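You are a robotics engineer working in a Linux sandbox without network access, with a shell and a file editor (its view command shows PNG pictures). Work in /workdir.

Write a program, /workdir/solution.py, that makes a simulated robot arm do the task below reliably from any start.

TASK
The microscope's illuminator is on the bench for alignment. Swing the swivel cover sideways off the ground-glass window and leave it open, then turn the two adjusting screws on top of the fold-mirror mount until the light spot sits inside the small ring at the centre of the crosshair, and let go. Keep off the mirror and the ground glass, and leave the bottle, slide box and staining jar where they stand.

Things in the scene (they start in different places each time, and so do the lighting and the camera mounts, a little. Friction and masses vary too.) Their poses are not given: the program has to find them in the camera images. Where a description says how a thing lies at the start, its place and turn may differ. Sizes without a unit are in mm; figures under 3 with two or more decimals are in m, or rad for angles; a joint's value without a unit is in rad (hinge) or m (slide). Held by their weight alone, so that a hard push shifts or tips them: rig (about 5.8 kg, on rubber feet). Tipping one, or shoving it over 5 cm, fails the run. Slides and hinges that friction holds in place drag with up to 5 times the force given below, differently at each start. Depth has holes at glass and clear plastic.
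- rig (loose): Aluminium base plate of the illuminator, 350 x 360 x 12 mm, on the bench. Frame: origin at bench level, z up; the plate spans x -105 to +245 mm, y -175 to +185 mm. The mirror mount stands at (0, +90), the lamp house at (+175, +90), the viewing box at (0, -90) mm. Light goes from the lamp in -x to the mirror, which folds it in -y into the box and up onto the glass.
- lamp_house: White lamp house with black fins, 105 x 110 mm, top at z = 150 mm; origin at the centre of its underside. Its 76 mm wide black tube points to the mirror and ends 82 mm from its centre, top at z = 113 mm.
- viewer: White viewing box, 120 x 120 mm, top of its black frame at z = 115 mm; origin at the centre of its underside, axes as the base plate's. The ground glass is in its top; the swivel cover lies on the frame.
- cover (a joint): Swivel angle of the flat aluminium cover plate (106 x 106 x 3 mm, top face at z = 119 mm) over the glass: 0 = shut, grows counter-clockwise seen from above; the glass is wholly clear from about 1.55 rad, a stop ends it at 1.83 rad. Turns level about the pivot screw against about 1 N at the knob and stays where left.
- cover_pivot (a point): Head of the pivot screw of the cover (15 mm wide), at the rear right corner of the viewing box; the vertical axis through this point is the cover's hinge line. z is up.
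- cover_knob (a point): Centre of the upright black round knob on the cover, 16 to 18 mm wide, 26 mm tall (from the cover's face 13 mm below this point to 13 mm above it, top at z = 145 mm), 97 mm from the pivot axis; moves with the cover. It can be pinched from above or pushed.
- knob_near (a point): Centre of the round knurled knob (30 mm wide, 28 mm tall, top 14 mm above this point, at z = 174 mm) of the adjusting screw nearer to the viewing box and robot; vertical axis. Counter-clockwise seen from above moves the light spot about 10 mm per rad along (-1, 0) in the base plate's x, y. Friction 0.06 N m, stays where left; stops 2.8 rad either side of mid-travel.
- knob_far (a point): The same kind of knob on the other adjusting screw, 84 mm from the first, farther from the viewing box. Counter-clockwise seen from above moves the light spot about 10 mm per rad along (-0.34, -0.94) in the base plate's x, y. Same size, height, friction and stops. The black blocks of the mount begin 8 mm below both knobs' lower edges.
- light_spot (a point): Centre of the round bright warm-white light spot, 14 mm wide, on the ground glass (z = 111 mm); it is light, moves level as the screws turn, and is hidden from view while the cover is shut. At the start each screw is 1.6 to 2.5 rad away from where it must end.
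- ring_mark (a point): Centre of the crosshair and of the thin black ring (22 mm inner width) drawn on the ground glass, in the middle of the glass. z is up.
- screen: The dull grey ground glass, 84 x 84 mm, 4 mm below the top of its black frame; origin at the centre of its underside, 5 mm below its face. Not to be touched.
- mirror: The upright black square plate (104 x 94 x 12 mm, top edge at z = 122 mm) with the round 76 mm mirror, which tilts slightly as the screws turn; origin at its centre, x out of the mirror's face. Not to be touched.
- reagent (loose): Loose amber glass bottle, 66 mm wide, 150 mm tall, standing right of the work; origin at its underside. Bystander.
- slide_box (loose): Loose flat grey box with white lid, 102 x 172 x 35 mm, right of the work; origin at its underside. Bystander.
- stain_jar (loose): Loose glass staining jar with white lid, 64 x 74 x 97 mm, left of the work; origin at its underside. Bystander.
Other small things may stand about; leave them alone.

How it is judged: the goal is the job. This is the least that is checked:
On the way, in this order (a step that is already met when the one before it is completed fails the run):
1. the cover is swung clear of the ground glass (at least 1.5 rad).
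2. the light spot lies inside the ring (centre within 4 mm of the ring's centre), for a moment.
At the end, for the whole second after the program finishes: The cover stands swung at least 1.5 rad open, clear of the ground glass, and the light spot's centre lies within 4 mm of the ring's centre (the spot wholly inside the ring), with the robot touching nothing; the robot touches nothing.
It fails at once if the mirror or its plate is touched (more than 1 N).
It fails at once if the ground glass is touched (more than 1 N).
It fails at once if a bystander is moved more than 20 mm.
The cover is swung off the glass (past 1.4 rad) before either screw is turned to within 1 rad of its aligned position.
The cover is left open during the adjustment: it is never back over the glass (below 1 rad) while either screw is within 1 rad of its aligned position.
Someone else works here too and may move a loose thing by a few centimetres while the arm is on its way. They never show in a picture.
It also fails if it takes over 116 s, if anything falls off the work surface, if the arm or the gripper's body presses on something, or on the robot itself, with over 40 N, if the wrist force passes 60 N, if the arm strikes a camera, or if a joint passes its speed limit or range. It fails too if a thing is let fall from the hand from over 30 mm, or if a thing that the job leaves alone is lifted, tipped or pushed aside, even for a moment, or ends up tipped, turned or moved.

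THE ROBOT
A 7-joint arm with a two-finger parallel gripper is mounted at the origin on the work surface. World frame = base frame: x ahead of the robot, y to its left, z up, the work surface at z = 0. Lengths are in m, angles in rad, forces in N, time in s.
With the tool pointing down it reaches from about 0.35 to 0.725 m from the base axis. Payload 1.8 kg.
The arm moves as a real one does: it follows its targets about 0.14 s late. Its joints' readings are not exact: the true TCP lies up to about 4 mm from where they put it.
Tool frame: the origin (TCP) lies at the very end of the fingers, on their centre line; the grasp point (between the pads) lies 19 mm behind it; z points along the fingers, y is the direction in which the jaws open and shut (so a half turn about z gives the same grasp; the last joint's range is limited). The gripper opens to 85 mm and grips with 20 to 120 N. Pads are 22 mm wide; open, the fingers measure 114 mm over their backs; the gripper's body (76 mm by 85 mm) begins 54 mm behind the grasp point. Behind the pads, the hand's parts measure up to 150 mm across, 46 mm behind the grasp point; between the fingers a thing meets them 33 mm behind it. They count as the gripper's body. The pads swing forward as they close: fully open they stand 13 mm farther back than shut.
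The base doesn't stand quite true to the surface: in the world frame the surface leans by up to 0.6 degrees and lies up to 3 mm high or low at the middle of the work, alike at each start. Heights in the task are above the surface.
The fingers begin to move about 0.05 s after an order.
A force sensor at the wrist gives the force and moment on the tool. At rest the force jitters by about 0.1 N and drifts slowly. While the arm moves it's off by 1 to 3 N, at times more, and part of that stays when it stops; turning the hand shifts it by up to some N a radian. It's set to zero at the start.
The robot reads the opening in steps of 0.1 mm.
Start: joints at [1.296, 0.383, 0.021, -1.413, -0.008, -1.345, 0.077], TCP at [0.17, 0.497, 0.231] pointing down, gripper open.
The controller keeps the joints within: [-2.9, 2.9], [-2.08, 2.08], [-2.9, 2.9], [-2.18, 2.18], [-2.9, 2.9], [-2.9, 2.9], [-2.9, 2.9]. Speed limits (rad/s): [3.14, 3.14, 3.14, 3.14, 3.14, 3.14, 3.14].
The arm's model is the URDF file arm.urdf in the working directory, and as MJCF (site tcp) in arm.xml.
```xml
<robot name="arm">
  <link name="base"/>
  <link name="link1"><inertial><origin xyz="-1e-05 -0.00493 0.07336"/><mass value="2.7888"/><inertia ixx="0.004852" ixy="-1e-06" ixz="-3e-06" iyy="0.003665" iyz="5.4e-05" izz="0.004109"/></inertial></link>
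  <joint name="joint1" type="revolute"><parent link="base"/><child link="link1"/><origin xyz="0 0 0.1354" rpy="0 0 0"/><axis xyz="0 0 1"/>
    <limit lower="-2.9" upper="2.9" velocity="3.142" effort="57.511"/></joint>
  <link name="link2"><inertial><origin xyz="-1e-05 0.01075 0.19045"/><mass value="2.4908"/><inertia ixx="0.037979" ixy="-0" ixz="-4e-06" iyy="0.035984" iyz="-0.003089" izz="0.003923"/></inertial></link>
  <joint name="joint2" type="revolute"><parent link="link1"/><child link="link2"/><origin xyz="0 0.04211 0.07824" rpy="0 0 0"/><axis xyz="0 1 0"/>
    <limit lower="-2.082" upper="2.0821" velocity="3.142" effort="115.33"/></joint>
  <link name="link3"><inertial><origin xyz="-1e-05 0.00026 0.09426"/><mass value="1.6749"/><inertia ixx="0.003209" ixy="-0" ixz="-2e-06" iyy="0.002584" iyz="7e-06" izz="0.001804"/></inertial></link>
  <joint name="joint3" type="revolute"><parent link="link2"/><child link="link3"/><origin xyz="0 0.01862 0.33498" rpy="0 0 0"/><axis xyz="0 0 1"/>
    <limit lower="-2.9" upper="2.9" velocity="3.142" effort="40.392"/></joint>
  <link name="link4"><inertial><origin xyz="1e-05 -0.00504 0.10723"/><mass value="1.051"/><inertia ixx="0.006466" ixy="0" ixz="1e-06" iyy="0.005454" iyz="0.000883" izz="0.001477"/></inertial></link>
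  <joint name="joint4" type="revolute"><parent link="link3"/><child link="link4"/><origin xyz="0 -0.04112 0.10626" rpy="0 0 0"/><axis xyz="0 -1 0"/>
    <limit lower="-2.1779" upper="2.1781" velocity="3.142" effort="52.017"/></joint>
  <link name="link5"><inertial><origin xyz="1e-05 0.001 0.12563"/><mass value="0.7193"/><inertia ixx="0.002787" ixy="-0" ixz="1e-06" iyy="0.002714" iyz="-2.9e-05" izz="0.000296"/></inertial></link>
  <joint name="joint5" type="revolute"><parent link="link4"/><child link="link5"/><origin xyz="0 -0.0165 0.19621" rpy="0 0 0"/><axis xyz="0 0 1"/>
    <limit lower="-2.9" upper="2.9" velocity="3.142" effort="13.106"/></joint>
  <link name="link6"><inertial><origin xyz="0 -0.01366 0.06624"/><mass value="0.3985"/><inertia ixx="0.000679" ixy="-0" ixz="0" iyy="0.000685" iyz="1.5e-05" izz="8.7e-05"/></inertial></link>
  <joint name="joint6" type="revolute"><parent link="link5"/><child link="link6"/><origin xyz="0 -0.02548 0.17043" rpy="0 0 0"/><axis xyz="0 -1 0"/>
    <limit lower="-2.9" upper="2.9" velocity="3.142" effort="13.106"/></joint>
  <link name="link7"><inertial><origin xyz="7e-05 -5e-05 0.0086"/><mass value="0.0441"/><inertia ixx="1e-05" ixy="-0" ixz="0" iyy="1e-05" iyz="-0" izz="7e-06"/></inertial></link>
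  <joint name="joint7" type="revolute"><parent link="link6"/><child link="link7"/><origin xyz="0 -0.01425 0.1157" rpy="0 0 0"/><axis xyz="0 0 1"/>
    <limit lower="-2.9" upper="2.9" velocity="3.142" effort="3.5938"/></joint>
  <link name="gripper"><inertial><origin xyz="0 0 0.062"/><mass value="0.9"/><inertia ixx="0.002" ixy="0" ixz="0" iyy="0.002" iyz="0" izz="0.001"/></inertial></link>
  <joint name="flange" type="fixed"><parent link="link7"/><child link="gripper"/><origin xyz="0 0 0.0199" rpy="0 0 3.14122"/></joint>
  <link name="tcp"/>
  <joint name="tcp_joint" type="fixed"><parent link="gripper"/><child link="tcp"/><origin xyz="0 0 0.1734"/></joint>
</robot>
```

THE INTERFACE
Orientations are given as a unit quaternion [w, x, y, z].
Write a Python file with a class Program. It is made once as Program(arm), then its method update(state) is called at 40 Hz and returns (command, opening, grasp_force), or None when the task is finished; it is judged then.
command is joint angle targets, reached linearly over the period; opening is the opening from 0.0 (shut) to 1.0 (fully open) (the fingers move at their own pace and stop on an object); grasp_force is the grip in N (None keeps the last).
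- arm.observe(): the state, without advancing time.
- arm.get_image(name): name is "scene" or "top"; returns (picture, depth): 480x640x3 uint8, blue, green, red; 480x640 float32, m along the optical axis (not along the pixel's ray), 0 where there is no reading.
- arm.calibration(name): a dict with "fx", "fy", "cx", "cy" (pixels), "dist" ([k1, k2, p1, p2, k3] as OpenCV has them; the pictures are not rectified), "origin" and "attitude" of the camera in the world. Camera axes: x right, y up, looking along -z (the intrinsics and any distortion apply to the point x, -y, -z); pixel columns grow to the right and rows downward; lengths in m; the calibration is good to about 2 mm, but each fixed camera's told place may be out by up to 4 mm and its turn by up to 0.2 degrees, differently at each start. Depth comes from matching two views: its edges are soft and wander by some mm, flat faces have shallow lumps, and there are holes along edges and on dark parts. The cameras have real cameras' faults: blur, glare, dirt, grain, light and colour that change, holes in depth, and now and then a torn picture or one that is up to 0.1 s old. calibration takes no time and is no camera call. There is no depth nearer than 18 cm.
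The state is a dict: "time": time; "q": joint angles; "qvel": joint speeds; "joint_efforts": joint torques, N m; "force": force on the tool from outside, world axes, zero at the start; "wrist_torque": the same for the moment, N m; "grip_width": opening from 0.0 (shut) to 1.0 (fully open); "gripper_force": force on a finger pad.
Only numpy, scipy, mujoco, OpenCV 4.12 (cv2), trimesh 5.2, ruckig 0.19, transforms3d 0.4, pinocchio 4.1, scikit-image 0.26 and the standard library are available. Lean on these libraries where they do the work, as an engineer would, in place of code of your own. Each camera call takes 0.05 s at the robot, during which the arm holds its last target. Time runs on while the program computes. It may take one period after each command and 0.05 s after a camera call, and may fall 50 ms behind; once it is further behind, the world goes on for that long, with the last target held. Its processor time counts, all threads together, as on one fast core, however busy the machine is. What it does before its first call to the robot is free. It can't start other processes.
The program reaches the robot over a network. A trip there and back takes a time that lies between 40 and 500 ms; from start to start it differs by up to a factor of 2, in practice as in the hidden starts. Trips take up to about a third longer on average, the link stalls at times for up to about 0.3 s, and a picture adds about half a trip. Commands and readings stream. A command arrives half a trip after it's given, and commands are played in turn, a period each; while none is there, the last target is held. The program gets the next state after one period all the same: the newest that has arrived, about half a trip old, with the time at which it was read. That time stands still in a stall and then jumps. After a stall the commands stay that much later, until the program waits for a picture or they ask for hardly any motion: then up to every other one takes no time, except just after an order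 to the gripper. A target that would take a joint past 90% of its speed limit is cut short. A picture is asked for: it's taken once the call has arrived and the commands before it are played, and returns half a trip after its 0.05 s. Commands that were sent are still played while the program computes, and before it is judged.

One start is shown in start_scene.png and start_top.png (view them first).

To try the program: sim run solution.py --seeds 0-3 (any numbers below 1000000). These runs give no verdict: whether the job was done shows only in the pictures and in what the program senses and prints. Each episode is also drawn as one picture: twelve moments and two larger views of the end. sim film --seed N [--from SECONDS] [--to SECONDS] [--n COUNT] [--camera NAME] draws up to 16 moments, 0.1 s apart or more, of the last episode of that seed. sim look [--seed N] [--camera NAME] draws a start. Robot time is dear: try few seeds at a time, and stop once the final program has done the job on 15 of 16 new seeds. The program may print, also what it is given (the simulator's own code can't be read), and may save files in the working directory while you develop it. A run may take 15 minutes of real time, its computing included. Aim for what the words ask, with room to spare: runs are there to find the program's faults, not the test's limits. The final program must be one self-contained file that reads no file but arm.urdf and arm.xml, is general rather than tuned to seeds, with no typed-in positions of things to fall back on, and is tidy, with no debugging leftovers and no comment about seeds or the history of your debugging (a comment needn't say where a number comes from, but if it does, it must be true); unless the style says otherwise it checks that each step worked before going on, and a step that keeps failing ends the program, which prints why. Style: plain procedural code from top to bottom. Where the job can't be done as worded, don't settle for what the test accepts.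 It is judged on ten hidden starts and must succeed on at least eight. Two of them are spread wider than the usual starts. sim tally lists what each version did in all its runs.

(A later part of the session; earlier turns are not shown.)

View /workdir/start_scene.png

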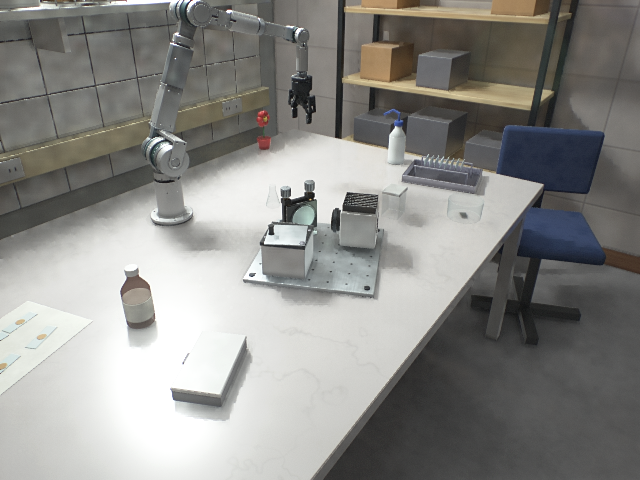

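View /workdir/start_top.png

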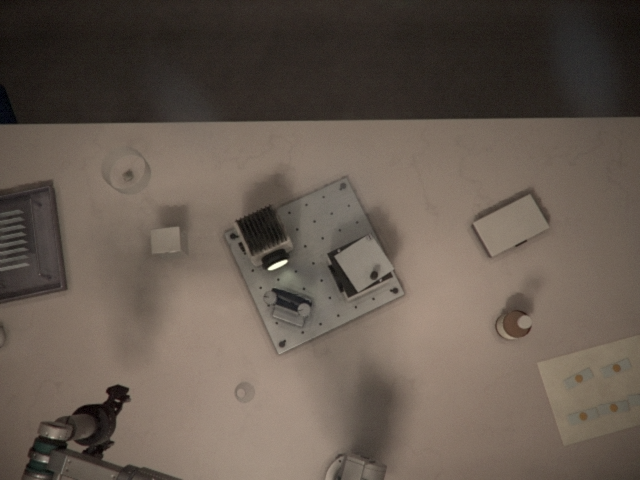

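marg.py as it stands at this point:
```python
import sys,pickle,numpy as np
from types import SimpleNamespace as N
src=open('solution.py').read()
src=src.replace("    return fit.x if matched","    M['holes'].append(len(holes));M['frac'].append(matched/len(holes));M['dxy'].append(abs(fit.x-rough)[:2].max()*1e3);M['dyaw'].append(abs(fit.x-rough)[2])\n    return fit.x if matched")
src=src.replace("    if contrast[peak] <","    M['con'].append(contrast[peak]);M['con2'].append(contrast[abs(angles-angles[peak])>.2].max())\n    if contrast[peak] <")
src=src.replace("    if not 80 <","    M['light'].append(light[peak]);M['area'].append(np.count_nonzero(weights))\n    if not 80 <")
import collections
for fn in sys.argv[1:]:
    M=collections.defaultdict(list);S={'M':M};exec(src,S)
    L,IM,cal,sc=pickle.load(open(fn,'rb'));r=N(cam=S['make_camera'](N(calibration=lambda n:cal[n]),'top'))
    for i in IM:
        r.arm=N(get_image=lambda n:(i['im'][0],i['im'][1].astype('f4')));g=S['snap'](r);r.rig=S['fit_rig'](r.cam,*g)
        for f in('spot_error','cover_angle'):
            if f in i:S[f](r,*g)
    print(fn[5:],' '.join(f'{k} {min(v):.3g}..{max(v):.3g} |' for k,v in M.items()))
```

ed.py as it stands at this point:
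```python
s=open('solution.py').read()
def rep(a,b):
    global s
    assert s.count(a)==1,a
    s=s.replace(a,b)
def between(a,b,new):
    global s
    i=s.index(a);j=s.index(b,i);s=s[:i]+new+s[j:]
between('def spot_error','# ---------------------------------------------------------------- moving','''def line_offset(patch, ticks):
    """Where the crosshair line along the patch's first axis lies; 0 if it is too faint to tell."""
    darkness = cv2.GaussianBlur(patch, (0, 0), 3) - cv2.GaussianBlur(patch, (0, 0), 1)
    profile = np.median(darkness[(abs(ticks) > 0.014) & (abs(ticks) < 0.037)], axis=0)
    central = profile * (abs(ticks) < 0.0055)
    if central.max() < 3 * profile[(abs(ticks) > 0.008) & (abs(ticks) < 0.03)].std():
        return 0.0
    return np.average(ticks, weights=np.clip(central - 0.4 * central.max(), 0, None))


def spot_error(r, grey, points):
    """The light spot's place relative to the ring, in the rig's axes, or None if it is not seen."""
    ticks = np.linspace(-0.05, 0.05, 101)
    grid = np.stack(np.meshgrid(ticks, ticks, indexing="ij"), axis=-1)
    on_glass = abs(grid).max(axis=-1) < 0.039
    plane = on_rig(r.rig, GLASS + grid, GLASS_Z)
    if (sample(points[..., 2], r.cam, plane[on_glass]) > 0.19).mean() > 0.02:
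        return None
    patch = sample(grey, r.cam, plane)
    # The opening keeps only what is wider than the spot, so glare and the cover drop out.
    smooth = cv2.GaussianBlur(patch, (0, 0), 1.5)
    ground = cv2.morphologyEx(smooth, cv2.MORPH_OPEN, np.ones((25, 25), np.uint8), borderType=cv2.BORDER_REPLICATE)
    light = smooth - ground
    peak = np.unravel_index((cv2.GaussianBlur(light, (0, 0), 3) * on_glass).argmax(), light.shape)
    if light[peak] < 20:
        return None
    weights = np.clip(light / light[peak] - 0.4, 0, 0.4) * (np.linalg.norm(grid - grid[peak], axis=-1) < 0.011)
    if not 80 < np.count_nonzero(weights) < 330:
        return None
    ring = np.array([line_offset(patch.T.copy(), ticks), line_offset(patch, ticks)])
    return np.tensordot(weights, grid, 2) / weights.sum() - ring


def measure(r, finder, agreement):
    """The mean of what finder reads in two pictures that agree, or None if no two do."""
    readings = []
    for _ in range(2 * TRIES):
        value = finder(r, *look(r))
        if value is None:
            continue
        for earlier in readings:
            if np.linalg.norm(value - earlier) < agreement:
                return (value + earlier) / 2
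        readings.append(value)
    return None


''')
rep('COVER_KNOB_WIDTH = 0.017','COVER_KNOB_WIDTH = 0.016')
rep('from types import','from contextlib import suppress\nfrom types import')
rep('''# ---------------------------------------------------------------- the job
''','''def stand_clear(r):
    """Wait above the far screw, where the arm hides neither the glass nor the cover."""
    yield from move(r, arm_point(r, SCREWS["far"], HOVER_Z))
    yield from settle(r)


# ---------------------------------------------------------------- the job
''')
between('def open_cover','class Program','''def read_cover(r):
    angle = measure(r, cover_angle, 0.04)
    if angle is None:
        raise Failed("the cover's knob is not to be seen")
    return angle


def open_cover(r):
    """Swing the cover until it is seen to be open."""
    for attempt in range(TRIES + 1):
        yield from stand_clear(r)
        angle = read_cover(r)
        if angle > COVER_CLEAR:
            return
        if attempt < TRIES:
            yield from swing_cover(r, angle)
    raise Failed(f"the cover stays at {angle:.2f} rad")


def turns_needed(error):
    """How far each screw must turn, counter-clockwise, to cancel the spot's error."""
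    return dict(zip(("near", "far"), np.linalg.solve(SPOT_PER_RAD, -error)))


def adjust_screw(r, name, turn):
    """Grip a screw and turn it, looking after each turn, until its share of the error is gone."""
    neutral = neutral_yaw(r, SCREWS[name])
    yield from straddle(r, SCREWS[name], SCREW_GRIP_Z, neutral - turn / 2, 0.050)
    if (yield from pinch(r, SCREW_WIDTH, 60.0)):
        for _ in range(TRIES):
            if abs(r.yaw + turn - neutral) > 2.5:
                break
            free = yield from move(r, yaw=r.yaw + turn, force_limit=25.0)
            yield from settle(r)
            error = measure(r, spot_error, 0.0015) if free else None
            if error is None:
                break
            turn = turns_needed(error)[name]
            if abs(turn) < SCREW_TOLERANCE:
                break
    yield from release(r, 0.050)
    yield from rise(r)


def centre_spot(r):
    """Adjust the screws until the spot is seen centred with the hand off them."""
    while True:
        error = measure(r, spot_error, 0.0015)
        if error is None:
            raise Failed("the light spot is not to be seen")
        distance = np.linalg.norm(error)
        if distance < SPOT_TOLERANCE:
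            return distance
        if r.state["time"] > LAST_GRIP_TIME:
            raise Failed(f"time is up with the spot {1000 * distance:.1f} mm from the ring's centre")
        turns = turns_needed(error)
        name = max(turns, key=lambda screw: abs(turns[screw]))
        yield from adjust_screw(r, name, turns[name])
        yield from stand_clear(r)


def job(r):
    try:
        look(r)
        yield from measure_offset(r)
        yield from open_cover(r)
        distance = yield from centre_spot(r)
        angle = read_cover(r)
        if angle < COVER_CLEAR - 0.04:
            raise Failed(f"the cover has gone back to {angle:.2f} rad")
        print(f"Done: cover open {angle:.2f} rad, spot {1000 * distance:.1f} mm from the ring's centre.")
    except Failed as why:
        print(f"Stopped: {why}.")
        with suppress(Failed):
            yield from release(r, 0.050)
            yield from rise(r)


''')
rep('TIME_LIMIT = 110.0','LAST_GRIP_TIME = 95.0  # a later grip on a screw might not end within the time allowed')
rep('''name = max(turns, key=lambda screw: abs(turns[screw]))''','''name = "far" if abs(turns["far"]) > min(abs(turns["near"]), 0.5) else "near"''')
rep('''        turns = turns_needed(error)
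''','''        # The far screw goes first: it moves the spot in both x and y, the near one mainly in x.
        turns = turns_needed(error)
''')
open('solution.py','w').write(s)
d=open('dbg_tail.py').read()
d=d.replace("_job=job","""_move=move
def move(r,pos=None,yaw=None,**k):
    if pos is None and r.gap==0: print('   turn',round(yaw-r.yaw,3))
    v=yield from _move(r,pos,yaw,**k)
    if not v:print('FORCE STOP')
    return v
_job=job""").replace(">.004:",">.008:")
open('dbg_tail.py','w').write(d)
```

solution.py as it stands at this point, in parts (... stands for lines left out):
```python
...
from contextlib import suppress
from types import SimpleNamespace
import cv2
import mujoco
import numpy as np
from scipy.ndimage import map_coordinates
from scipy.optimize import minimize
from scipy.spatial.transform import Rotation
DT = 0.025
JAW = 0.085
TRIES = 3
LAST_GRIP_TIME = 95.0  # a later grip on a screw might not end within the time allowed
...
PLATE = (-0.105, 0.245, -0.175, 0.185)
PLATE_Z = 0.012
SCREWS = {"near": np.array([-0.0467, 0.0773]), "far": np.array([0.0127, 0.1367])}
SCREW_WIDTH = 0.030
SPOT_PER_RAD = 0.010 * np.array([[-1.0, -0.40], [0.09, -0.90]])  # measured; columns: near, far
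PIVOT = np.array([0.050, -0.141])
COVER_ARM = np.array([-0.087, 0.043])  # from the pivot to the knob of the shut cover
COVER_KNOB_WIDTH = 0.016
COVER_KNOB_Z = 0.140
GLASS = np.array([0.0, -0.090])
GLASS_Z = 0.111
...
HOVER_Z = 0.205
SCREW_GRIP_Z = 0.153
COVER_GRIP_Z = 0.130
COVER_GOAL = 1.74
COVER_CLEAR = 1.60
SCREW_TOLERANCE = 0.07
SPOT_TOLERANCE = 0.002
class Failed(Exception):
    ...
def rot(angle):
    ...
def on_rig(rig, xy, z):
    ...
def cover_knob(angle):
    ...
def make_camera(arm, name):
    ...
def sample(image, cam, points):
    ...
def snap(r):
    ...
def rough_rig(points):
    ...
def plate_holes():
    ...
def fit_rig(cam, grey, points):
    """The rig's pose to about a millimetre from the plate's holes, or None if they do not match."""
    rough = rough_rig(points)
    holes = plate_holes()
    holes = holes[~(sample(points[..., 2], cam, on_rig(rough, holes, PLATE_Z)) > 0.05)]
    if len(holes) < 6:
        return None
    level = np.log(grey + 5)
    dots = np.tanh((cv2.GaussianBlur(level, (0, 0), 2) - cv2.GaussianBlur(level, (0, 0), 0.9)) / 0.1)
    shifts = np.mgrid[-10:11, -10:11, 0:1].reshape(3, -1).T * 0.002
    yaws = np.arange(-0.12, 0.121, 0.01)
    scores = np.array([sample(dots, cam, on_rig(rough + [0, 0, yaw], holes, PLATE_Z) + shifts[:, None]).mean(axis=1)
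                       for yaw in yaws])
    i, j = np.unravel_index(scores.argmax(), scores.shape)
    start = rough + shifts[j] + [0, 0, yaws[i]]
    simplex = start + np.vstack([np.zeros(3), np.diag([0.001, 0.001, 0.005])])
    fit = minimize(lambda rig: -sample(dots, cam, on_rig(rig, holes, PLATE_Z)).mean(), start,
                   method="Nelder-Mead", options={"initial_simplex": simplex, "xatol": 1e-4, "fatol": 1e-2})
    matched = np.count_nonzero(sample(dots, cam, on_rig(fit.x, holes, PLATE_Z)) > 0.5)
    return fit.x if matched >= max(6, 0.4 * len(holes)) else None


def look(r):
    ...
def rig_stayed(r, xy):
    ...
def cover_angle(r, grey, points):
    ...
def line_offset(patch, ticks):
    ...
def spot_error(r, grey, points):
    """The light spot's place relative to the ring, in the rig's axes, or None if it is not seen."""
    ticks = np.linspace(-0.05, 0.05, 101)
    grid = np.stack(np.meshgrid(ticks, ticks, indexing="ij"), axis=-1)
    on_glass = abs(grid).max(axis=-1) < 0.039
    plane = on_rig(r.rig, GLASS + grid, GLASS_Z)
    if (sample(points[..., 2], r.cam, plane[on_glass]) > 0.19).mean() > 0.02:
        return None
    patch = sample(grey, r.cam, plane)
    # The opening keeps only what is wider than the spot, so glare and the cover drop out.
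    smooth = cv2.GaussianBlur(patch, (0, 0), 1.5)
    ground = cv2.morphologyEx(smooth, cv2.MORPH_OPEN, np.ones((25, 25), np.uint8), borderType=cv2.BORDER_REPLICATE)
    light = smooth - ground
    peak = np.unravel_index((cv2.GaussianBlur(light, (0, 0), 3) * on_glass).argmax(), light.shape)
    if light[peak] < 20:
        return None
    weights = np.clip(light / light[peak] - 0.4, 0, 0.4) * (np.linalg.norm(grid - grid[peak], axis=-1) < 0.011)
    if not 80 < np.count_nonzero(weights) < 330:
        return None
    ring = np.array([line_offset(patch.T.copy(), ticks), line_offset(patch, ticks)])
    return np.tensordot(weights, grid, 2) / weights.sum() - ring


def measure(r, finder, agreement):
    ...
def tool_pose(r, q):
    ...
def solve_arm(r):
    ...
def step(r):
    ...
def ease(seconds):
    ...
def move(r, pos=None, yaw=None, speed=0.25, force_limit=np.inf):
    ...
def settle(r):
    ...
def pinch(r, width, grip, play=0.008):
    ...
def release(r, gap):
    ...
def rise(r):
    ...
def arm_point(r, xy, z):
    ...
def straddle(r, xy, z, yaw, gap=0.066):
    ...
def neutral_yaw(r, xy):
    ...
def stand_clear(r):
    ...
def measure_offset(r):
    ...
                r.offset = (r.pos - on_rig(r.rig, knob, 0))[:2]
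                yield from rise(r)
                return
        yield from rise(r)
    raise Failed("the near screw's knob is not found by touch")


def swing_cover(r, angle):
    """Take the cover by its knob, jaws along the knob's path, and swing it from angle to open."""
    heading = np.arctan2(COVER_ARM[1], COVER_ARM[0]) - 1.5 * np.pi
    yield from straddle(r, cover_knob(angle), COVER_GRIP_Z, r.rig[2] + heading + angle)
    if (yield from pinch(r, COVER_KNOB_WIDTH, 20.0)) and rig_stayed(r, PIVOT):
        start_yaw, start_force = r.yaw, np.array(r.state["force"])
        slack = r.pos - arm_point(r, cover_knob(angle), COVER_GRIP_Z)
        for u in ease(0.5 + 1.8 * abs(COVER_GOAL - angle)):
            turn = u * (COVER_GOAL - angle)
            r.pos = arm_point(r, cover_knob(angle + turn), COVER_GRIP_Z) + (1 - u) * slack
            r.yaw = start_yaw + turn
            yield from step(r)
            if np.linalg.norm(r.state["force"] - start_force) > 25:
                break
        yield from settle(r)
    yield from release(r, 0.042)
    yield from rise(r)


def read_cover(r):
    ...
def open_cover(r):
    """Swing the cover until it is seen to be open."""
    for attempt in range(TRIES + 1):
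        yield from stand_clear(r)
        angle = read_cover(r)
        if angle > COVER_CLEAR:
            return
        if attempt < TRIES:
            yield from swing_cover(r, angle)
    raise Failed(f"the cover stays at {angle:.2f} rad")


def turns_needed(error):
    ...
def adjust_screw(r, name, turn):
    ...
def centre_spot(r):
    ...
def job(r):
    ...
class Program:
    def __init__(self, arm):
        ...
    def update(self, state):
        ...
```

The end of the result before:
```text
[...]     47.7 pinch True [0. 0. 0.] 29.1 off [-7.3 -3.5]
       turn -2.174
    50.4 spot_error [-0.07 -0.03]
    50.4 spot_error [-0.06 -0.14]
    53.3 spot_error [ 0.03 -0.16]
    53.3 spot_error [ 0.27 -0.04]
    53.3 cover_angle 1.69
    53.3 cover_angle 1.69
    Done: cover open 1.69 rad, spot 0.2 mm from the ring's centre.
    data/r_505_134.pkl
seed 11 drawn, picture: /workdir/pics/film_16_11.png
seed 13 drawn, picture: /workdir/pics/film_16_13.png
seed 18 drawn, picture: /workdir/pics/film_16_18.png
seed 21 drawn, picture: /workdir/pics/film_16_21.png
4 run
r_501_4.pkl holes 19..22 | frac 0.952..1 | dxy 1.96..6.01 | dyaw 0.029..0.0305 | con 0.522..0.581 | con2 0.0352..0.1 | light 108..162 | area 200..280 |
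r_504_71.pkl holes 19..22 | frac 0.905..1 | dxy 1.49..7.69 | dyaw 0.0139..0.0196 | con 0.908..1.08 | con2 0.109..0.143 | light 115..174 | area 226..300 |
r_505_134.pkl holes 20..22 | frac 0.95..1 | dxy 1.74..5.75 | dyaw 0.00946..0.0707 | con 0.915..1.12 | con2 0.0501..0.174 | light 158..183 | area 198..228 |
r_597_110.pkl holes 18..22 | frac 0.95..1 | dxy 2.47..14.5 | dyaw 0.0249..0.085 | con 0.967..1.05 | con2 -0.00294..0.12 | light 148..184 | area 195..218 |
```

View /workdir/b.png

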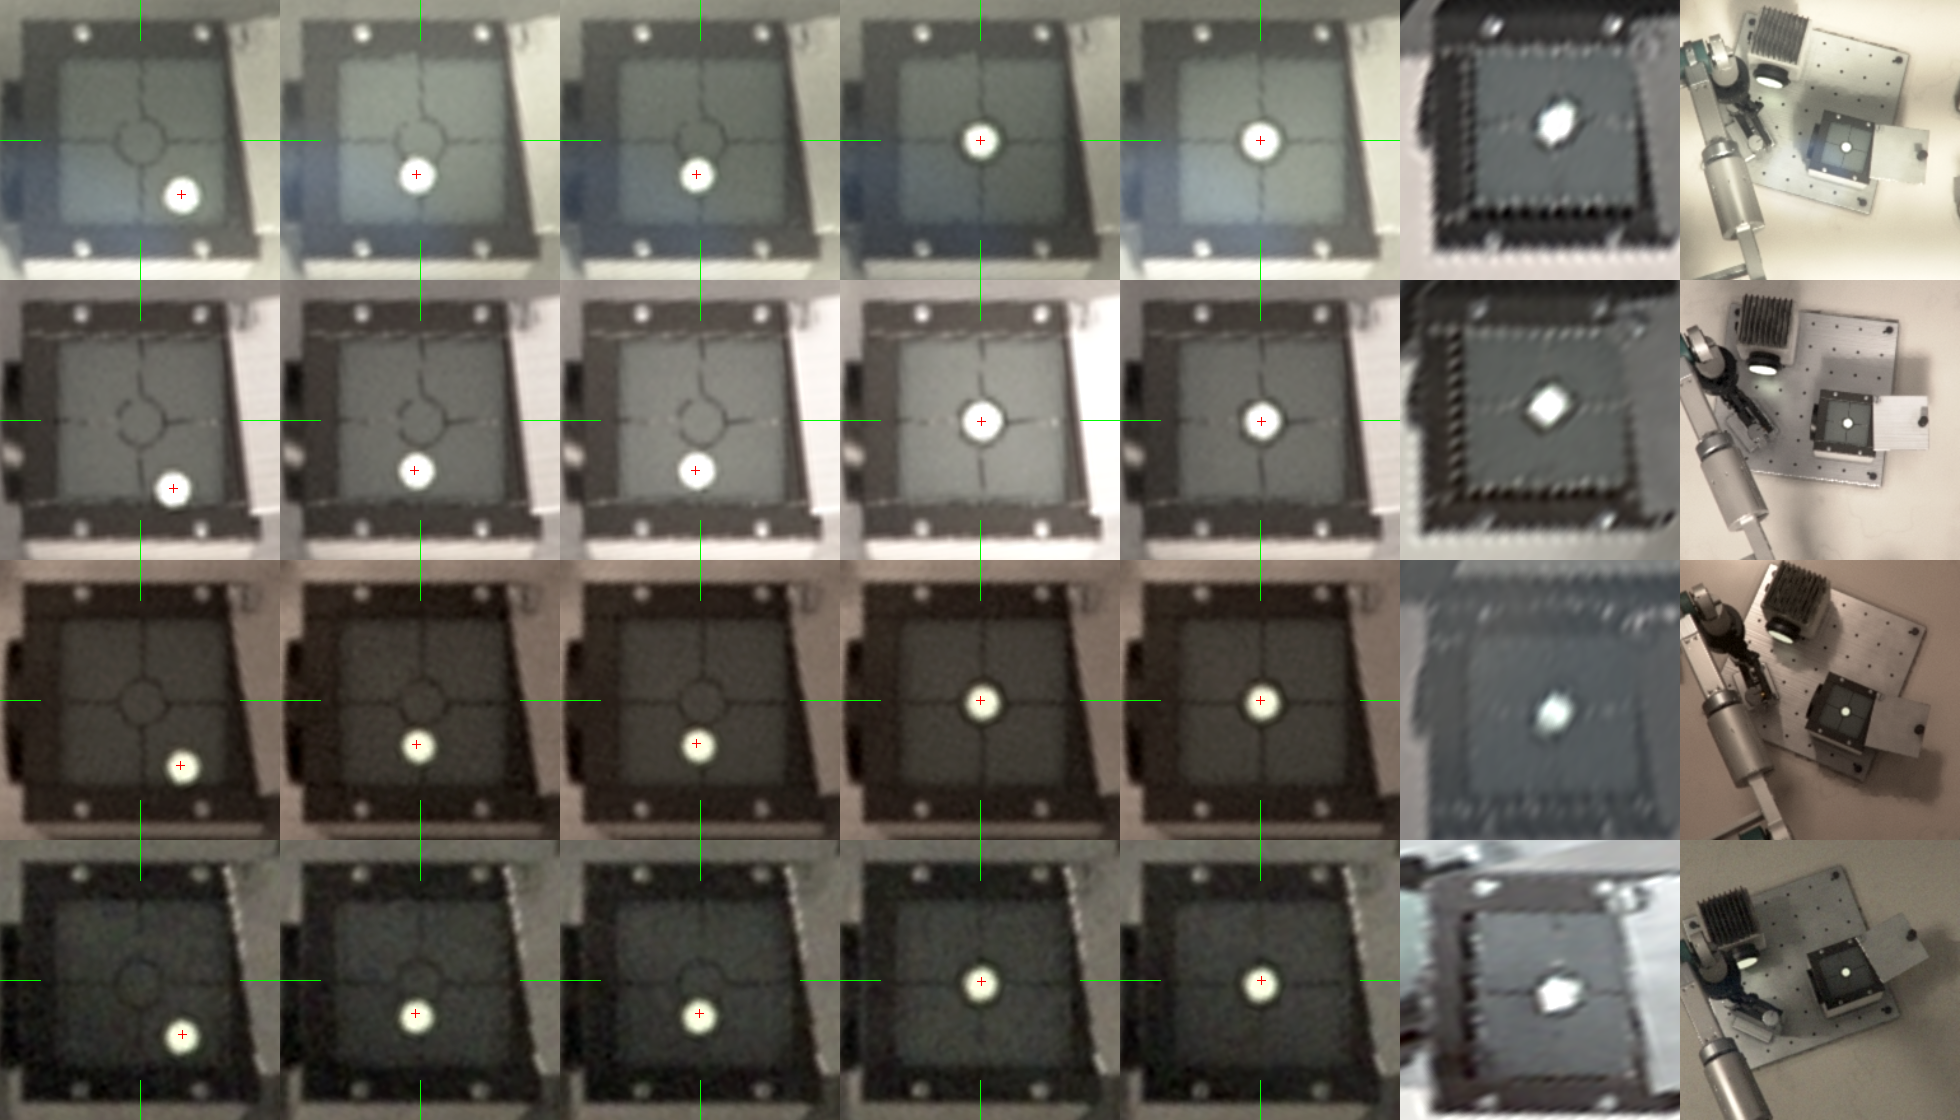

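```bash
cd /workdir; cat > chk.py <<'E'
import pickle,glob,numpy as np
for fn in sorted(glob.glob('data/r_*')+glob.glob('data/old/r_*')):
    L,IM,_,_=pickle.load(open(fn,'rb'))
    m=np.where((abs(L[:,3]-.13)<1e-4)&(L[:,16]>10))[0];i=m[-8]
    F=np.linalg.norm(L[:,9:12],axis=1);j=F.argmax()
    rg=np.array([x['rig'] for x in IM if x['t']>6 and x['rig'] is not None])
    print(fn,'lag',((L[i,6:9]-L[i,1:4])*1e3).round(1),'q7',L[i,23].round(3),'Mz',L[i,14].round(2),'| peak',L[j,0].round(1),L[j,9:12].round(1),'Fxy',np.linalg.norm(L[:,9:11],axis=1).max().round(1),'screwMz',abs(L[L[:,16]>40,14]).max().round(2),'| drift',((rg[-4:].mean(0)-rg[:2].mean(0))*1e3).round(1))
E
python chk.py
cat > ed3.py <<'E'
exec(open('ed.py').read().split("between('def spot_error'")[0])
rep('np.mgrid[-10:11, -10:11, 0:1]','np.mgrid[-12:13, -12:13, 0:1]')
rep('np.arange(-0.12, 0.121, 0.01)','np.arange(-0.16, 0.161, 0.01)')
rep('axis=-1) < 0.011)','axis=-1) < 0.012)')
rep('80 < np.count_nonzero(weights) < 330','80 < np.count_nonzero(weights) < 420')
rep('def swing_cover(r, angle):','def swing_cover(r, angle, goal):')
rep('from angle to open."""','from angle to goal."""')
s=s.replace('COVER_GOAL - angle','goal - angle')
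rep('''            yield from swing_cover(r, angle)
''','''            # The arm gives a little against the cover's drag, so each new try aims farther.
            yield from swing_cover(r, angle, COVER_GOAL + 0.05 * attempt)
''')
open('solution.py','w').write(s)
E
python ed3.py; python marg.py data/r_597*; cat solution.py
```

```text
data/old/r_466_81.pkl lag [-2.1 -1.3  0.1] q7 0.003 Mz -0.22 | peak 27.7 [ 0.3 -0.   7.6] Fxy 4.7 screwMz 0.11 | drift [-0.3 -0.3  2.1]
data/old/r_494_41.pkl lag [-2.7 -2.  -0.4] q7 0.004 Mz -0.25 | peak 23.7 [0.9 1.7 9. ] Fxy 5.3 screwMz 0.11 | drift [-0.2 -0.1  0.7]
data/old/r_501_14.pkl lag [-3.8  0.5 -0.4] q7 0.003 Mz -0.29 | peak 43.3 [-1.8  0.8 10. ] Fxy 5.5 screwMz 0.11 | drift [-0.   0.2 -0.7]
data/old/r_508_-13.pkl lag [-2.8 -0.4 -0.2] q7 0.003 Mz -0.3 | peak 52.2 [-0.8  0.7  8.8] Fxy 4.1 screwMz 0.11 | drift [-0.1  0.   0.5]
data/old/r_532_-1.pkl lag [-2.4 -1.6  0.1] q7 0.006 Mz -0.29 | peak 54.4 [-1.4  0.1  9.4] Fxy 5.9 screwMz 0.11 | drift [-0.  -0.3  0.7]
data/r_501_4.pkl lag [-3.1  0.2 -0.6] q7 0.01 Mz -0.29 | peak 11.9 [ 9.8  2.5 -9.7] Fxy 10.1 screwMz 0.11 | drift [ 0. -0.  0.]
data/r_504_71.pkl lag [-4.3  0.5 -0.4] q7 0.008 Mz -0.18 | peak 26.9 [0.7 3.1 9.2] Fxy 5.4 screwMz 0.13 | drift [ 0.  -0.2 -1.6]
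data/r_505_134.pkl lag [-2.6 -2.  -0.5] q7 0.015 Mz -0.06 | peak 11.2 [-6.  -2.7  7.9] Fxy 7.0 screwMz 0.12 | drift [ 0.2 -0.4 -1.3]
data/r_597_110.pkl lag [-0.6 -0.8  0.2] q7 0.009 Mz -0.1 | peak 8.4 [-2.   0.7  9.9] Fxy 3.7 screwMz 0.12 | drift [ 0.4  0.1 -2.3]
r_597_110.pkl holes 18..22 | frac 0.95..1 | dxy 2.47..14.5 | dyaw 0.0249..0.085 | con 0.967..1.05 | con2 -0.00294..0.12 | light 148..184 | area 195..218 |
"""Open the illuminator's swivel cover, then centre the light spot with the two mirror screws.

The top camera finds the rig. Pinching a screw knob, without turning it, measures how far the
camera and the arm disagree. The cover is then swung open by its knob, and each screw is turned
until the camera shows its share of the spot's error gone.

Functions that move the arm are generators: they yield one command per control period.
"""
from contextlib import suppress
from types import SimpleNamespace

import cv2
import mujoco
import numpy as np
from scipy.ndimage import map_coordinates
from scipy.optimize import minimize
from scipy.spatial.transform import Rotation

DT = 0.025
JAW = 0.085
TRIES = 3
LAST_GRIP_TIME = 95.0  # a later grip on a screw might not end within the time allowed

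# The rig's layout in the frame of its base plate (m, rad).
PLATE = (-0.105, 0.245, -0.175, 0.185)
PLATE_Z = 0.012
SCREWS = {"near": np.array([-0.0467, 0.0773]), "far": np.array([0.0127, 0.1367])}
SCREW_WIDTH = 0.030
SPOT_PER_RAD = 0.010 * np.array([[-1.0, -0.40], [0.09, -0.90]])  # measured; columns: near, far
PIVOT = np.array([0.050, -0.141])
COVER_ARM = np.array([-0.087, 0.043])  # from the pivot to the knob of the shut cover
COVER_KNOB_WIDTH = 0.016
COVER_KNOB_Z = 0.140
GLASS = np.array([0.0, -0.090])
GLASS_Z = 0.111

# Fingertip heights, and what counts as done.
HOVER_Z = 0.205
SCREW_GRIP_Z = 0.153
COVER_GRIP_Z = 0.130
COVER_GOAL = 1.74
COVER_CLEAR = 1.60
SCREW_TOLERANCE = 0.07
SPOT_TOLERANCE = 0.002


class Failed(Exception):
    """A step could not be done."""


def rot(angle):
    return np.array([[np.cos(angle), -np.sin(angle)], [np.sin(angle), np.cos(angle)]])


def on_rig(rig, xy, z):
    """World points of the rig-frame points xy at height z; rig is (x, y, yaw)."""
    xy = np.asarray(xy) @ rot(rig[2]).T + rig[:2]
    return np.concatenate([xy, np.full(xy.shape[:-1] + (1,), z)], axis=-1)


def cover_knob(angle):
    return PIVOT + rot(angle) @ COVER_ARM


# ---------------------------------------------------------------- seeing

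def make_camera(arm, name):
    cal = arm.calibration(name)
    w, x, y, z = cal["attitude"]
    cam = SimpleNamespace(name=name, origin=np.asarray(cal["origin"]), dist=np.asarray(cal["dist"], float))
    cam.axes = Rotation.from_quat([x, y, z, w]).as_matrix() * [1, -1, -1]
    cam.matrix = np.array([[cal["fx"], 0, cal["cx"]], [0, cal["fy"], cal["cy"]], [0, 0, 1]])
    pixels = np.mgrid[:480, :640][::-1].reshape(2, -1).T.astype(np.float32)
    flat = cv2.undistortPoints(pixels[:, None], cam.matrix, cam.dist).reshape(480, 640, 2)
    cam.rays = (np.dstack([flat, np.ones((480, 640))]) @ cam.axes.T).astype(np.float32)
    return cam


def sample(image, cam, points):
    """Values of a one-channel image at the places where the world points appear in it."""
    local = (points - cam.origin) @ cam.axes
    flat = local[..., :2] / local[..., 2:]
    r2 = (flat ** 2).sum(axis=-1, keepdims=True)
    k1, k2, _, _, k3 = cam.dist
    uv = flat * (1 + r2 * (k1 + r2 * (k2 + r2 * k3))) * cam.matrix.diagonal()[:2] + cam.matrix[:2, 2]
    return map_coordinates(image, [uv[..., 1], uv[..., 0]], order=1, mode="nearest")


def snap(r):
    """A grey picture and the world points of its pixels (NaN where there is no depth)."""
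    picture, depth = r.arm.get_image(r.cam.name)
    depth = cv2.medianBlur(depth, 5)
    depth[depth == 0] = np.nan
    grey = cv2.cvtColor(picture.astype(np.float32), cv2.COLOR_BGR2GRAY)
    return grey, r.cam.rays * depth[..., None] + r.cam.origin.astype(np.float32)


def rough_rig(points):
    """The rig's pose to about a centimetre, from the outline of its tall parts in a height map."""
    cell, size, corner = 0.006, 220, np.array([-0.06, -0.66])
    points = points[np.isfinite(points[..., 2])]
    ij = np.floor((points[:, :2] - corner) / cell).astype(int)
    inside = ((ij >= 0) & (ij < size)).all(axis=1)
    index, z = ij[inside] @ [size, 1], points[inside, 2]
    votes = ((z > 0.085) & (z < 0.19)).astype(float) - (z < 0.05)
    seen = np.sign(np.bincount(index, votes, size * size)).reshape(size, size).astype(np.float32)
    half = 52
    grid = np.moveaxis(np.mgrid[-half:half + 1, -half:half + 1], 0, -1) * cell
    best_score, best = -np.inf, None
    for yaw in np.arange(-1.2, 1.21, 0.06):
        x, y = np.moveaxis(grid @ rot(yaw), -1, 0)
        plate = (x > PLATE[0]) & (x < PLATE[1]) & (y > PLATE[2]) & (y < PLATE[3])
        lamp = (abs(x - 0.175) < 0.053) & (abs(y - 0.09) < 0.055)
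        viewer = (abs(x) < 0.06) & (abs(y + 0.09) < 0.06)
        mount = (abs(x + y - 0.09) < 0.075) & (abs(y - x - 0.11) < 0.03)
        template = np.where(lamp | viewer | mount, 2.0, -1.0 * plate).astype(np.float32)
        _, score, _, (j, i) = cv2.minMaxLoc(cv2.matchTemplate(seen, template, cv2.TM_CCORR))
        if score > best_score:
            best_score, best = score, np.append(corner + (np.array([i, j]) + half + 0.5) * cell, yaw)
    return best


def plate_holes():
    """The holes of the plate's 50 mm grid that no part of the rig hides from above."""
    x, y = np.meshgrid(np.linspace(-0.08, 0.22, 7), np.linspace(-0.145, 0.155, 7))
    lamp = (x > 0.1) & (y > 0.02)
    viewer = (abs(x) < 0.075) & (y < -0.01)
    mount = (abs(x) < 0.06) & (y > 0.03)
    feet = (abs(x - 0.07) > 0.14) & (abs(y - 0.005) > 0.14)
    return np.stack([x, y], axis=-1)[~(lamp | viewer | mount | feet)]


def fit_rig(cam, grey, points):
    """The rig's pose to about a millimetre from the plate's holes, or None if they do not match."""
    rough = rough_rig(points)
    holes = plate_holes()
    holes = holes[~(sample(points[..., 2], cam, on_rig(rough, holes, PLATE_Z)) > 0.05)]
    if len(holes) < 6:
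        return None
    level = np.log(grey + 5)
    dots = np.tanh((cv2.GaussianBlur(level, (0, 0), 2) - cv2.GaussianBlur(level, (0, 0), 0.9)) / 0.1)
    shifts = np.mgrid[-12:13, -12:13, 0:1].reshape(3, -1).T * 0.002
    yaws = np.arange(-0.16, 0.161, 0.01)
    scores = np.array([sample(dots, cam, on_rig(rough + [0, 0, yaw], holes, PLATE_Z) + shifts[:, None]).mean(axis=1)
                       for yaw in yaws])
    i, j = np.unravel_index(scores.argmax(), scores.shape)
    start = rough + shifts[j] + [0, 0, yaws[i]]
    simplex = start + np.vstack([np.zeros(3), np.diag([0.001, 0.001, 0.005])])
    fit = minimize(lambda rig: -sample(dots, cam, on_rig(rig, holes, PLATE_Z)).mean(), start,
                   method="Nelder-Mead", options={"initial_simplex": simplex, "xatol": 1e-4, "fatol": 1e-2})
    matched = np.count_nonzero(sample(dots, cam, on_rig(fit.x, holes, PLATE_Z)) > 0.5)
    return fit.x if matched >= max(6, 0.4 * len(holes)) else None


def look(r):
    """Take a picture and update the rig's pose from it."""
    for _ in range(2 * TRIES):
        grey, points = snap(r)
        rig = fit_rig(r.cam, grey, points)
        if rig is not None:
            r.rig = rig
            return grey, points
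    raise Failed("the rig is not to be seen")


def rig_stayed(r, xy):
    """Look again. True if the rig's point xy is still where it was last seen."""
    before = on_rig(r.rig, xy, 0)
    look(r)
    return np.linalg.norm(on_rig(r.rig, xy, 0) - before) < 0.003


def cover_angle(r, grey, points):
    """The cover's angle, from its black knob against the light plate, or None if that is hidden."""
    angles = np.arange(-0.1, 1.95, 0.01)
    knobs = np.array([cover_knob(angle) for angle in angles])[:, None]
    circle = np.array([rot(a)[:, 0] for a in np.linspace(0, 2 * np.pi, 12, endpoint=False)])
    core = on_rig(r.rig, knobs + 0.004 * circle, COVER_KNOB_Z)
    around = on_rig(r.rig, knobs + 0.014 * circle, COVER_KNOB_Z)
    level = np.log(grey + 5)
    contrast = np.percentile(sample(level, r.cam, around), 25, axis=1) - sample(level, r.cam, core).mean(axis=1)
    contrast[(sample(points[..., 2], r.cam, around) > 0.19).any(axis=1)] = 0
    peak = contrast.argmax()
    if contrast[peak] < 0.2:
        return None
    weights = np.clip(contrast - 0.5 * contrast[peak], 0, None) * (abs(angles - angles[peak]) < 0.15)
    return np.average(angles, weights=weights)


def line_offset(patch, ticks):
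    """Where the crosshair line along the patch's first axis lies; 0 if it is too faint to tell."""
    darkness = cv2.GaussianBlur(patch, (0, 0), 3) - cv2.GaussianBlur(patch, (0, 0), 1)
    profile = np.median(darkness[(abs(ticks) > 0.014) & (abs(ticks) < 0.037)], axis=0)
    central = profile * (abs(ticks) < 0.0055)
    if central.max() < 3 * profile[(abs(ticks) > 0.008) & (abs(ticks) < 0.03)].std():
        return 0.0
    return np.average(ticks, weights=np.clip(central - 0.4 * central.max(), 0, None))


def spot_error(r, grey, points):
    """The light spot's place relative to the ring, in the rig's axes, or None if it is not seen."""
    ticks = np.linspace(-0.05, 0.05, 101)
    grid = np.stack(np.meshgrid(ticks, ticks, indexing="ij"), axis=-1)
    on_glass = abs(grid).max(axis=-1) < 0.039
    plane = on_rig(r.rig, GLASS + grid, GLASS_Z)
    if (sample(points[..., 2], r.cam, plane[on_glass]) > 0.19).mean() > 0.02:
        return None
    patch = sample(grey, r.cam, plane)
    # The opening keeps only what is wider than the spot, so glare and the cover drop out.
    smooth = cv2.GaussianBlur(patch, (0, 0), 1.5)
    ground = cv2.morphologyEx(smooth, cv2.MORPH_OPEN, np.ones((25, 25), np.uint8), borderType=cv2.BORDER_REPLICATE)
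    light = smooth - ground
    peak = np.unravel_index((cv2.GaussianBlur(light, (0, 0), 3) * on_glass).argmax(), light.shape)
    if light[peak] < 20:
        return None
    weights = np.clip(light / light[peak] - 0.4, 0, 0.4) * (np.linalg.norm(grid - grid[peak], axis=-1) < 0.012)
    if not 80 < np.count_nonzero(weights) < 420:
        return None
    ring = np.array([line_offset(patch.T.copy(), ticks), line_offset(patch, ticks)])
    return np.tensordot(weights, grid, 2) / weights.sum() - ring


def measure(r, finder, agreement):
    """The mean of what finder reads in two pictures that agree, or None if no two do."""
    readings = []
    for _ in range(2 * TRIES):
        value = finder(r, *look(r))
        if value is None:
            continue
        for earlier in readings:
            if np.linalg.norm(value - earlier) < agreement:
                return (value + earlier) / 2
        readings.append(value)
    return None


# ---------------------------------------------------------------- moving

def tool_pose(r, q):
    r.data.qpos[:] = q
    mujoco.mj_kinematics(r.model, r.data)
    return r.data.site("tcp").xpos.copy(), r.data.site("tcp").xmat.reshape(3, 3).copy()


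def solve_arm(r):
    """Joint angles for the tool pointing down at r.pos, its jaws opening along the heading r.yaw."""
    c, s = np.cos(r.yaw), np.sin(r.yaw)
    goal = np.array([[-s, c, 0], [c, s, 0], [0, 0, -1]])
    q, jacobian, free = r.q.copy(), np.zeros((6, 7)), [0, 1, 3, 4, 5, 6]
    for _ in range(20):
        pos, axes = tool_pose(r, q)
        error = np.append(r.pos - pos, Rotation.from_matrix(goal @ axes.T).as_rotvec())
        if abs(error).max() < 1e-5 and (abs(q) < r.model.jnt_range[:, 1]).all():
            return q
        mujoco.mj_comPos(r.model, r.data)
        mujoco.mj_jacSite(r.model, r.data, jacobian[:3], jacobian[3:], r.model.site("tcp").id)
        q[free] += np.linalg.solve(jacobian[:, free], error)
    raise Failed(f"the arm cannot reach {r.pos.round(3)}")


def step(r):
    """Command the present target for one period."""
    r.q = solve_arm(r)
    yield r.q, r.gap / JAW, r.grip


def ease(seconds):
    """A minimum-jerk rise from 0 to 1, one value per period."""
    u = np.linspace(0, 1, int(seconds / DT) + 1)[1:]
    return u ** 3 * (10 - 15 * u + 6 * u * u)


def move(r, pos=None, yaw=None, speed=0.25, force_limit=np.inf):
    """Move in a straight line. Stops short and returns False if the force changes by force_limit."""
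    start_pos, start_yaw, start_force = r.pos, r.yaw, np.array(r.state["force"])
    shift = np.zeros(3) if pos is None else pos - start_pos
    turn = 0.0 if yaw is None else yaw - start_yaw
    for u in ease(0.3 + max(np.linalg.norm(shift) / speed, abs(turn) / 1.1)):
        r.pos, r.yaw = start_pos + u * shift, start_yaw + u * turn
        yield from step(r)
        if np.linalg.norm(r.state["force"] - start_force) > force_limit:
            return False
    return True


def settle(r):
    """Hold the target until the readings show that the arm has come to rest there."""
    calm = 0
    for _ in range(60):
        yield from step(r)
        still = abs(r.state["qvel"]).max() < 0.04 and abs(r.state["q"] - r.q).max() < 0.03
        calm = calm + 1 if still else 0
        if calm == 4:
            return


def pinch(r, width, grip, play=0.008):
    """Close gently on a knob that is up to play off centre, letting it draw the hand onto its centre.

    Returns True if the knob is then held.
    """
    jaw_axis = np.append(rot(r.yaw)[:, 0], 0)
    r.gap, r.grip, held = width + 2 * play, 20.0, 0
    for _ in range(200):
        r.gap = max(r.gap - 0.02 * DT, width - 0.008)
        drawn = (tool_pose(r, r.state["q"])[0] - r.pos) @ jaw_axis
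        r.pos = r.pos + 0.3 * (drawn - np.clip(drawn, -0.0003, 0.0003)) * jaw_axis
        yield from step(r)
        held = held + 1 if r.state["gripper_force"] > 12 else 0
        if held == 10:
            r.gap, r.grip = 0.0, grip
            return abs(r.state["grip_width"] * JAW - width) < 0.004
    return False


def release(r, gap):
    r.gap = gap
    for _ in range(80):
        yield from step(r)
        if abs(r.state["grip_width"] * JAW - gap) < 0.003:
            return
    raise Failed("the fingers do not open")


def rise(r):
    yield from move(r, np.append(r.pos[:2], max(r.pos[2], HOVER_Z)), speed=0.12)


def arm_point(r, xy, z):
    """Where the arm must be sent to reach a point of the rig."""
    return on_rig(r.rig, xy, z) + np.append(r.offset, 0)


def straddle(r, xy, z, yaw, gap=0.066):
    """Lower the open fingers around the knob at xy, starting over if the rig is moved meanwhile."""
    r.gap = gap
    for _ in range(2 * TRIES):
        yield from move(r, arm_point(r, xy, HOVER_Z), yaw)
        yield from settle(r)
        if not rig_stayed(r, xy):
            continue
        if (yield from move(r, arm_point(r, xy, z), speed=0.05, force_limit=8.0)):
            yield from settle(r)
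            if rig_stayed(r, xy):
                return
        yield from rise(r)
    raise Failed("the fingers do not get down around the knob")


def neutral_yaw(r, xy):
    """The jaw heading that has the last joint at mid-range above the rig's point xy."""
    x, y, _ = on_rig(r.rig, xy, 0)
    return np.arctan2(y, x) - np.pi / 2


def stand_clear(r):
    """Wait above the far screw, where the arm hides neither the glass nor the cover."""
    yield from move(r, arm_point(r, SCREWS["far"], HOVER_Z))
    yield from settle(r)


# ---------------------------------------------------------------- the job

def measure_offset(r):
    """Find the camera-to-arm offset by pinching the near screw's knob across and along the mount."""
    knob = SCREWS["near"]
    for _ in range(TRIES):
        yield from straddle(r, knob, SCREW_GRIP_Z, r.rig[2] - np.pi / 4, JAW)
        held = yield from pinch(r, SCREW_WIDTH, 20.0, play=0.015)
        yield from release(r, 0.060)
        if held and rig_stayed(r, knob):
            yield from move(r, yaw=r.yaw - np.pi / 2)
            yield from settle(r)
            held = yield from pinch(r, SCREW_WIDTH, 20.0, play=0.014)
            yield from release(r, 0.060)
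            if held and rig_stayed(r, knob):
                r.offset = (r.pos - on_rig(r.rig, knob, 0))[:2]
                yield from rise(r)
                return
        yield from rise(r)
    raise Failed("the near screw's knob is not found by touch")


def swing_cover(r, angle, goal):
    """Take the cover by its knob, jaws along the knob's path, and swing it from angle to goal."""
    heading = np.arctan2(COVER_ARM[1], COVER_ARM[0]) - 1.5 * np.pi
    yield from straddle(r, cover_knob(angle), COVER_GRIP_Z, r.rig[2] + heading + angle)
    if (yield from pinch(r, COVER_KNOB_WIDTH, 20.0)) and rig_stayed(r, PIVOT):
        start_yaw, start_force = r.yaw, np.array(r.state["force"])
        slack = r.pos - arm_point(r, cover_knob(angle), COVER_GRIP_Z)
        for u in ease(0.5 + 1.8 * abs(goal - angle)):
            turn = u * (goal - angle)
            r.pos = arm_point(r, cover_knob(angle + turn), COVER_GRIP_Z) + (1 - u) * slack
            r.yaw = start_yaw + turn
            yield from step(r)
            if np.linalg.norm(r.state["force"] - start_force) > 25:
                break
        yield from settle(r)
    yield from release(r, 0.042)
    yield from rise(r)


def read_cover(r):
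    angle = measure(r, cover_angle, 0.04)
    if angle is None:
        raise Failed("the cover's knob is not to be seen")
    return angle


def open_cover(r):
    """Swing the cover until it is seen to be open."""
    for attempt in range(TRIES + 1):
        yield from stand_clear(r)
        angle = read_cover(r)
        if angle > COVER_CLEAR:
            return
        if attempt < TRIES:
            # The arm gives a little against the cover's drag, so each new try aims farther.
            yield from swing_cover(r, angle, COVER_GOAL + 0.05 * attempt)
    raise Failed(f"the cover stays at {angle:.2f} rad")


def turns_needed(error):
    """How far each screw must turn, counter-clockwise, to cancel the spot's error."""
    return dict(zip(("near", "far"), np.linalg.solve(SPOT_PER_RAD, -error)))


def adjust_screw(r, name, turn):
    """Grip a screw and turn it, looking after each turn, until its share of the error is gone."""
    neutral = neutral_yaw(r, SCREWS[name])
    yield from straddle(r, SCREWS[name], SCREW_GRIP_Z, neutral - turn / 2)
    if (yield from pinch(r, SCREW_WIDTH, 60.0)):
        for _ in range(TRIES):
            if abs(r.yaw + turn - neutral) > 2.5:
                break
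            free = yield from move(r, yaw=r.yaw + turn, force_limit=25.0)
            yield from settle(r)
            error = measure(r, spot_error, 0.0015) if free else None
            if error is None:
                break
            turn = turns_needed(error)[name]
            if abs(turn) < SCREW_TOLERANCE:
                break
    yield from release(r, 0.050)
    yield from rise(r)


def centre_spot(r):
    """Adjust the screws until the spot is seen centred with the hand off them."""
    for grips_left in range(2 * TRIES, -1, -1):
        error = measure(r, spot_error, 0.0015)
        if error is None:
            raise Failed("the light spot is not to be seen")
        distance = np.linalg.norm(error)
        if distance < SPOT_TOLERANCE:
            return distance
        if grips_left == 0 or r.state["time"] > LAST_GRIP_TIME:
            raise Failed(f"the spot is still {1000 * distance:.1f} mm from the ring's centre")
        # The far screw goes first: it moves the spot in both x and y, the near one mainly in x.
        turns = turns_needed(error)
        name = "far" if abs(turns["far"]) > min(abs(turns["near"]), 0.5) else "near"
        yield from adjust_screw(r, name, turns[name])
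        yield from stand_clear(r)


def job(r):
    try:
        look(r)
        yield from measure_offset(r)
        yield from open_cover(r)
        distance = yield from centre_spot(r)
        angle = read_cover(r)
        if angle < COVER_CLEAR - 0.04:
            raise Failed(f"the cover has gone back to {angle:.2f} rad")
        print(f"Done: cover open {angle:.2f} rad, spot {1000 * distance:.1f} mm from the ring's centre.")
    except Failed as why:
        print(f"Stopped: {why}.")
        with suppress(Failed):
            yield from release(r, max(r.gap, 0.050))
            yield from rise(r)


class Program:
    def __init__(self, arm):
        r = self.robot = SimpleNamespace(arm=arm, offset=np.zeros(2), gap=JAW, grip=20.0)
        r.model = mujoco.MjModel.from_xml_path("arm.xml")
        r.data = mujoco.MjData(r.model)
        r.cam = make_camera(arm, "top")
        r.q = np.array(arm.observe()["q"])
        r.pos, axes = tool_pose(r, r.q)
        r.yaw = np.arctan2(axes[1, 1], axes[0, 1])
        self.commands = job(r)

    def update(self, state):
        self.robot.state = state
        return next(self.commands, None)
```

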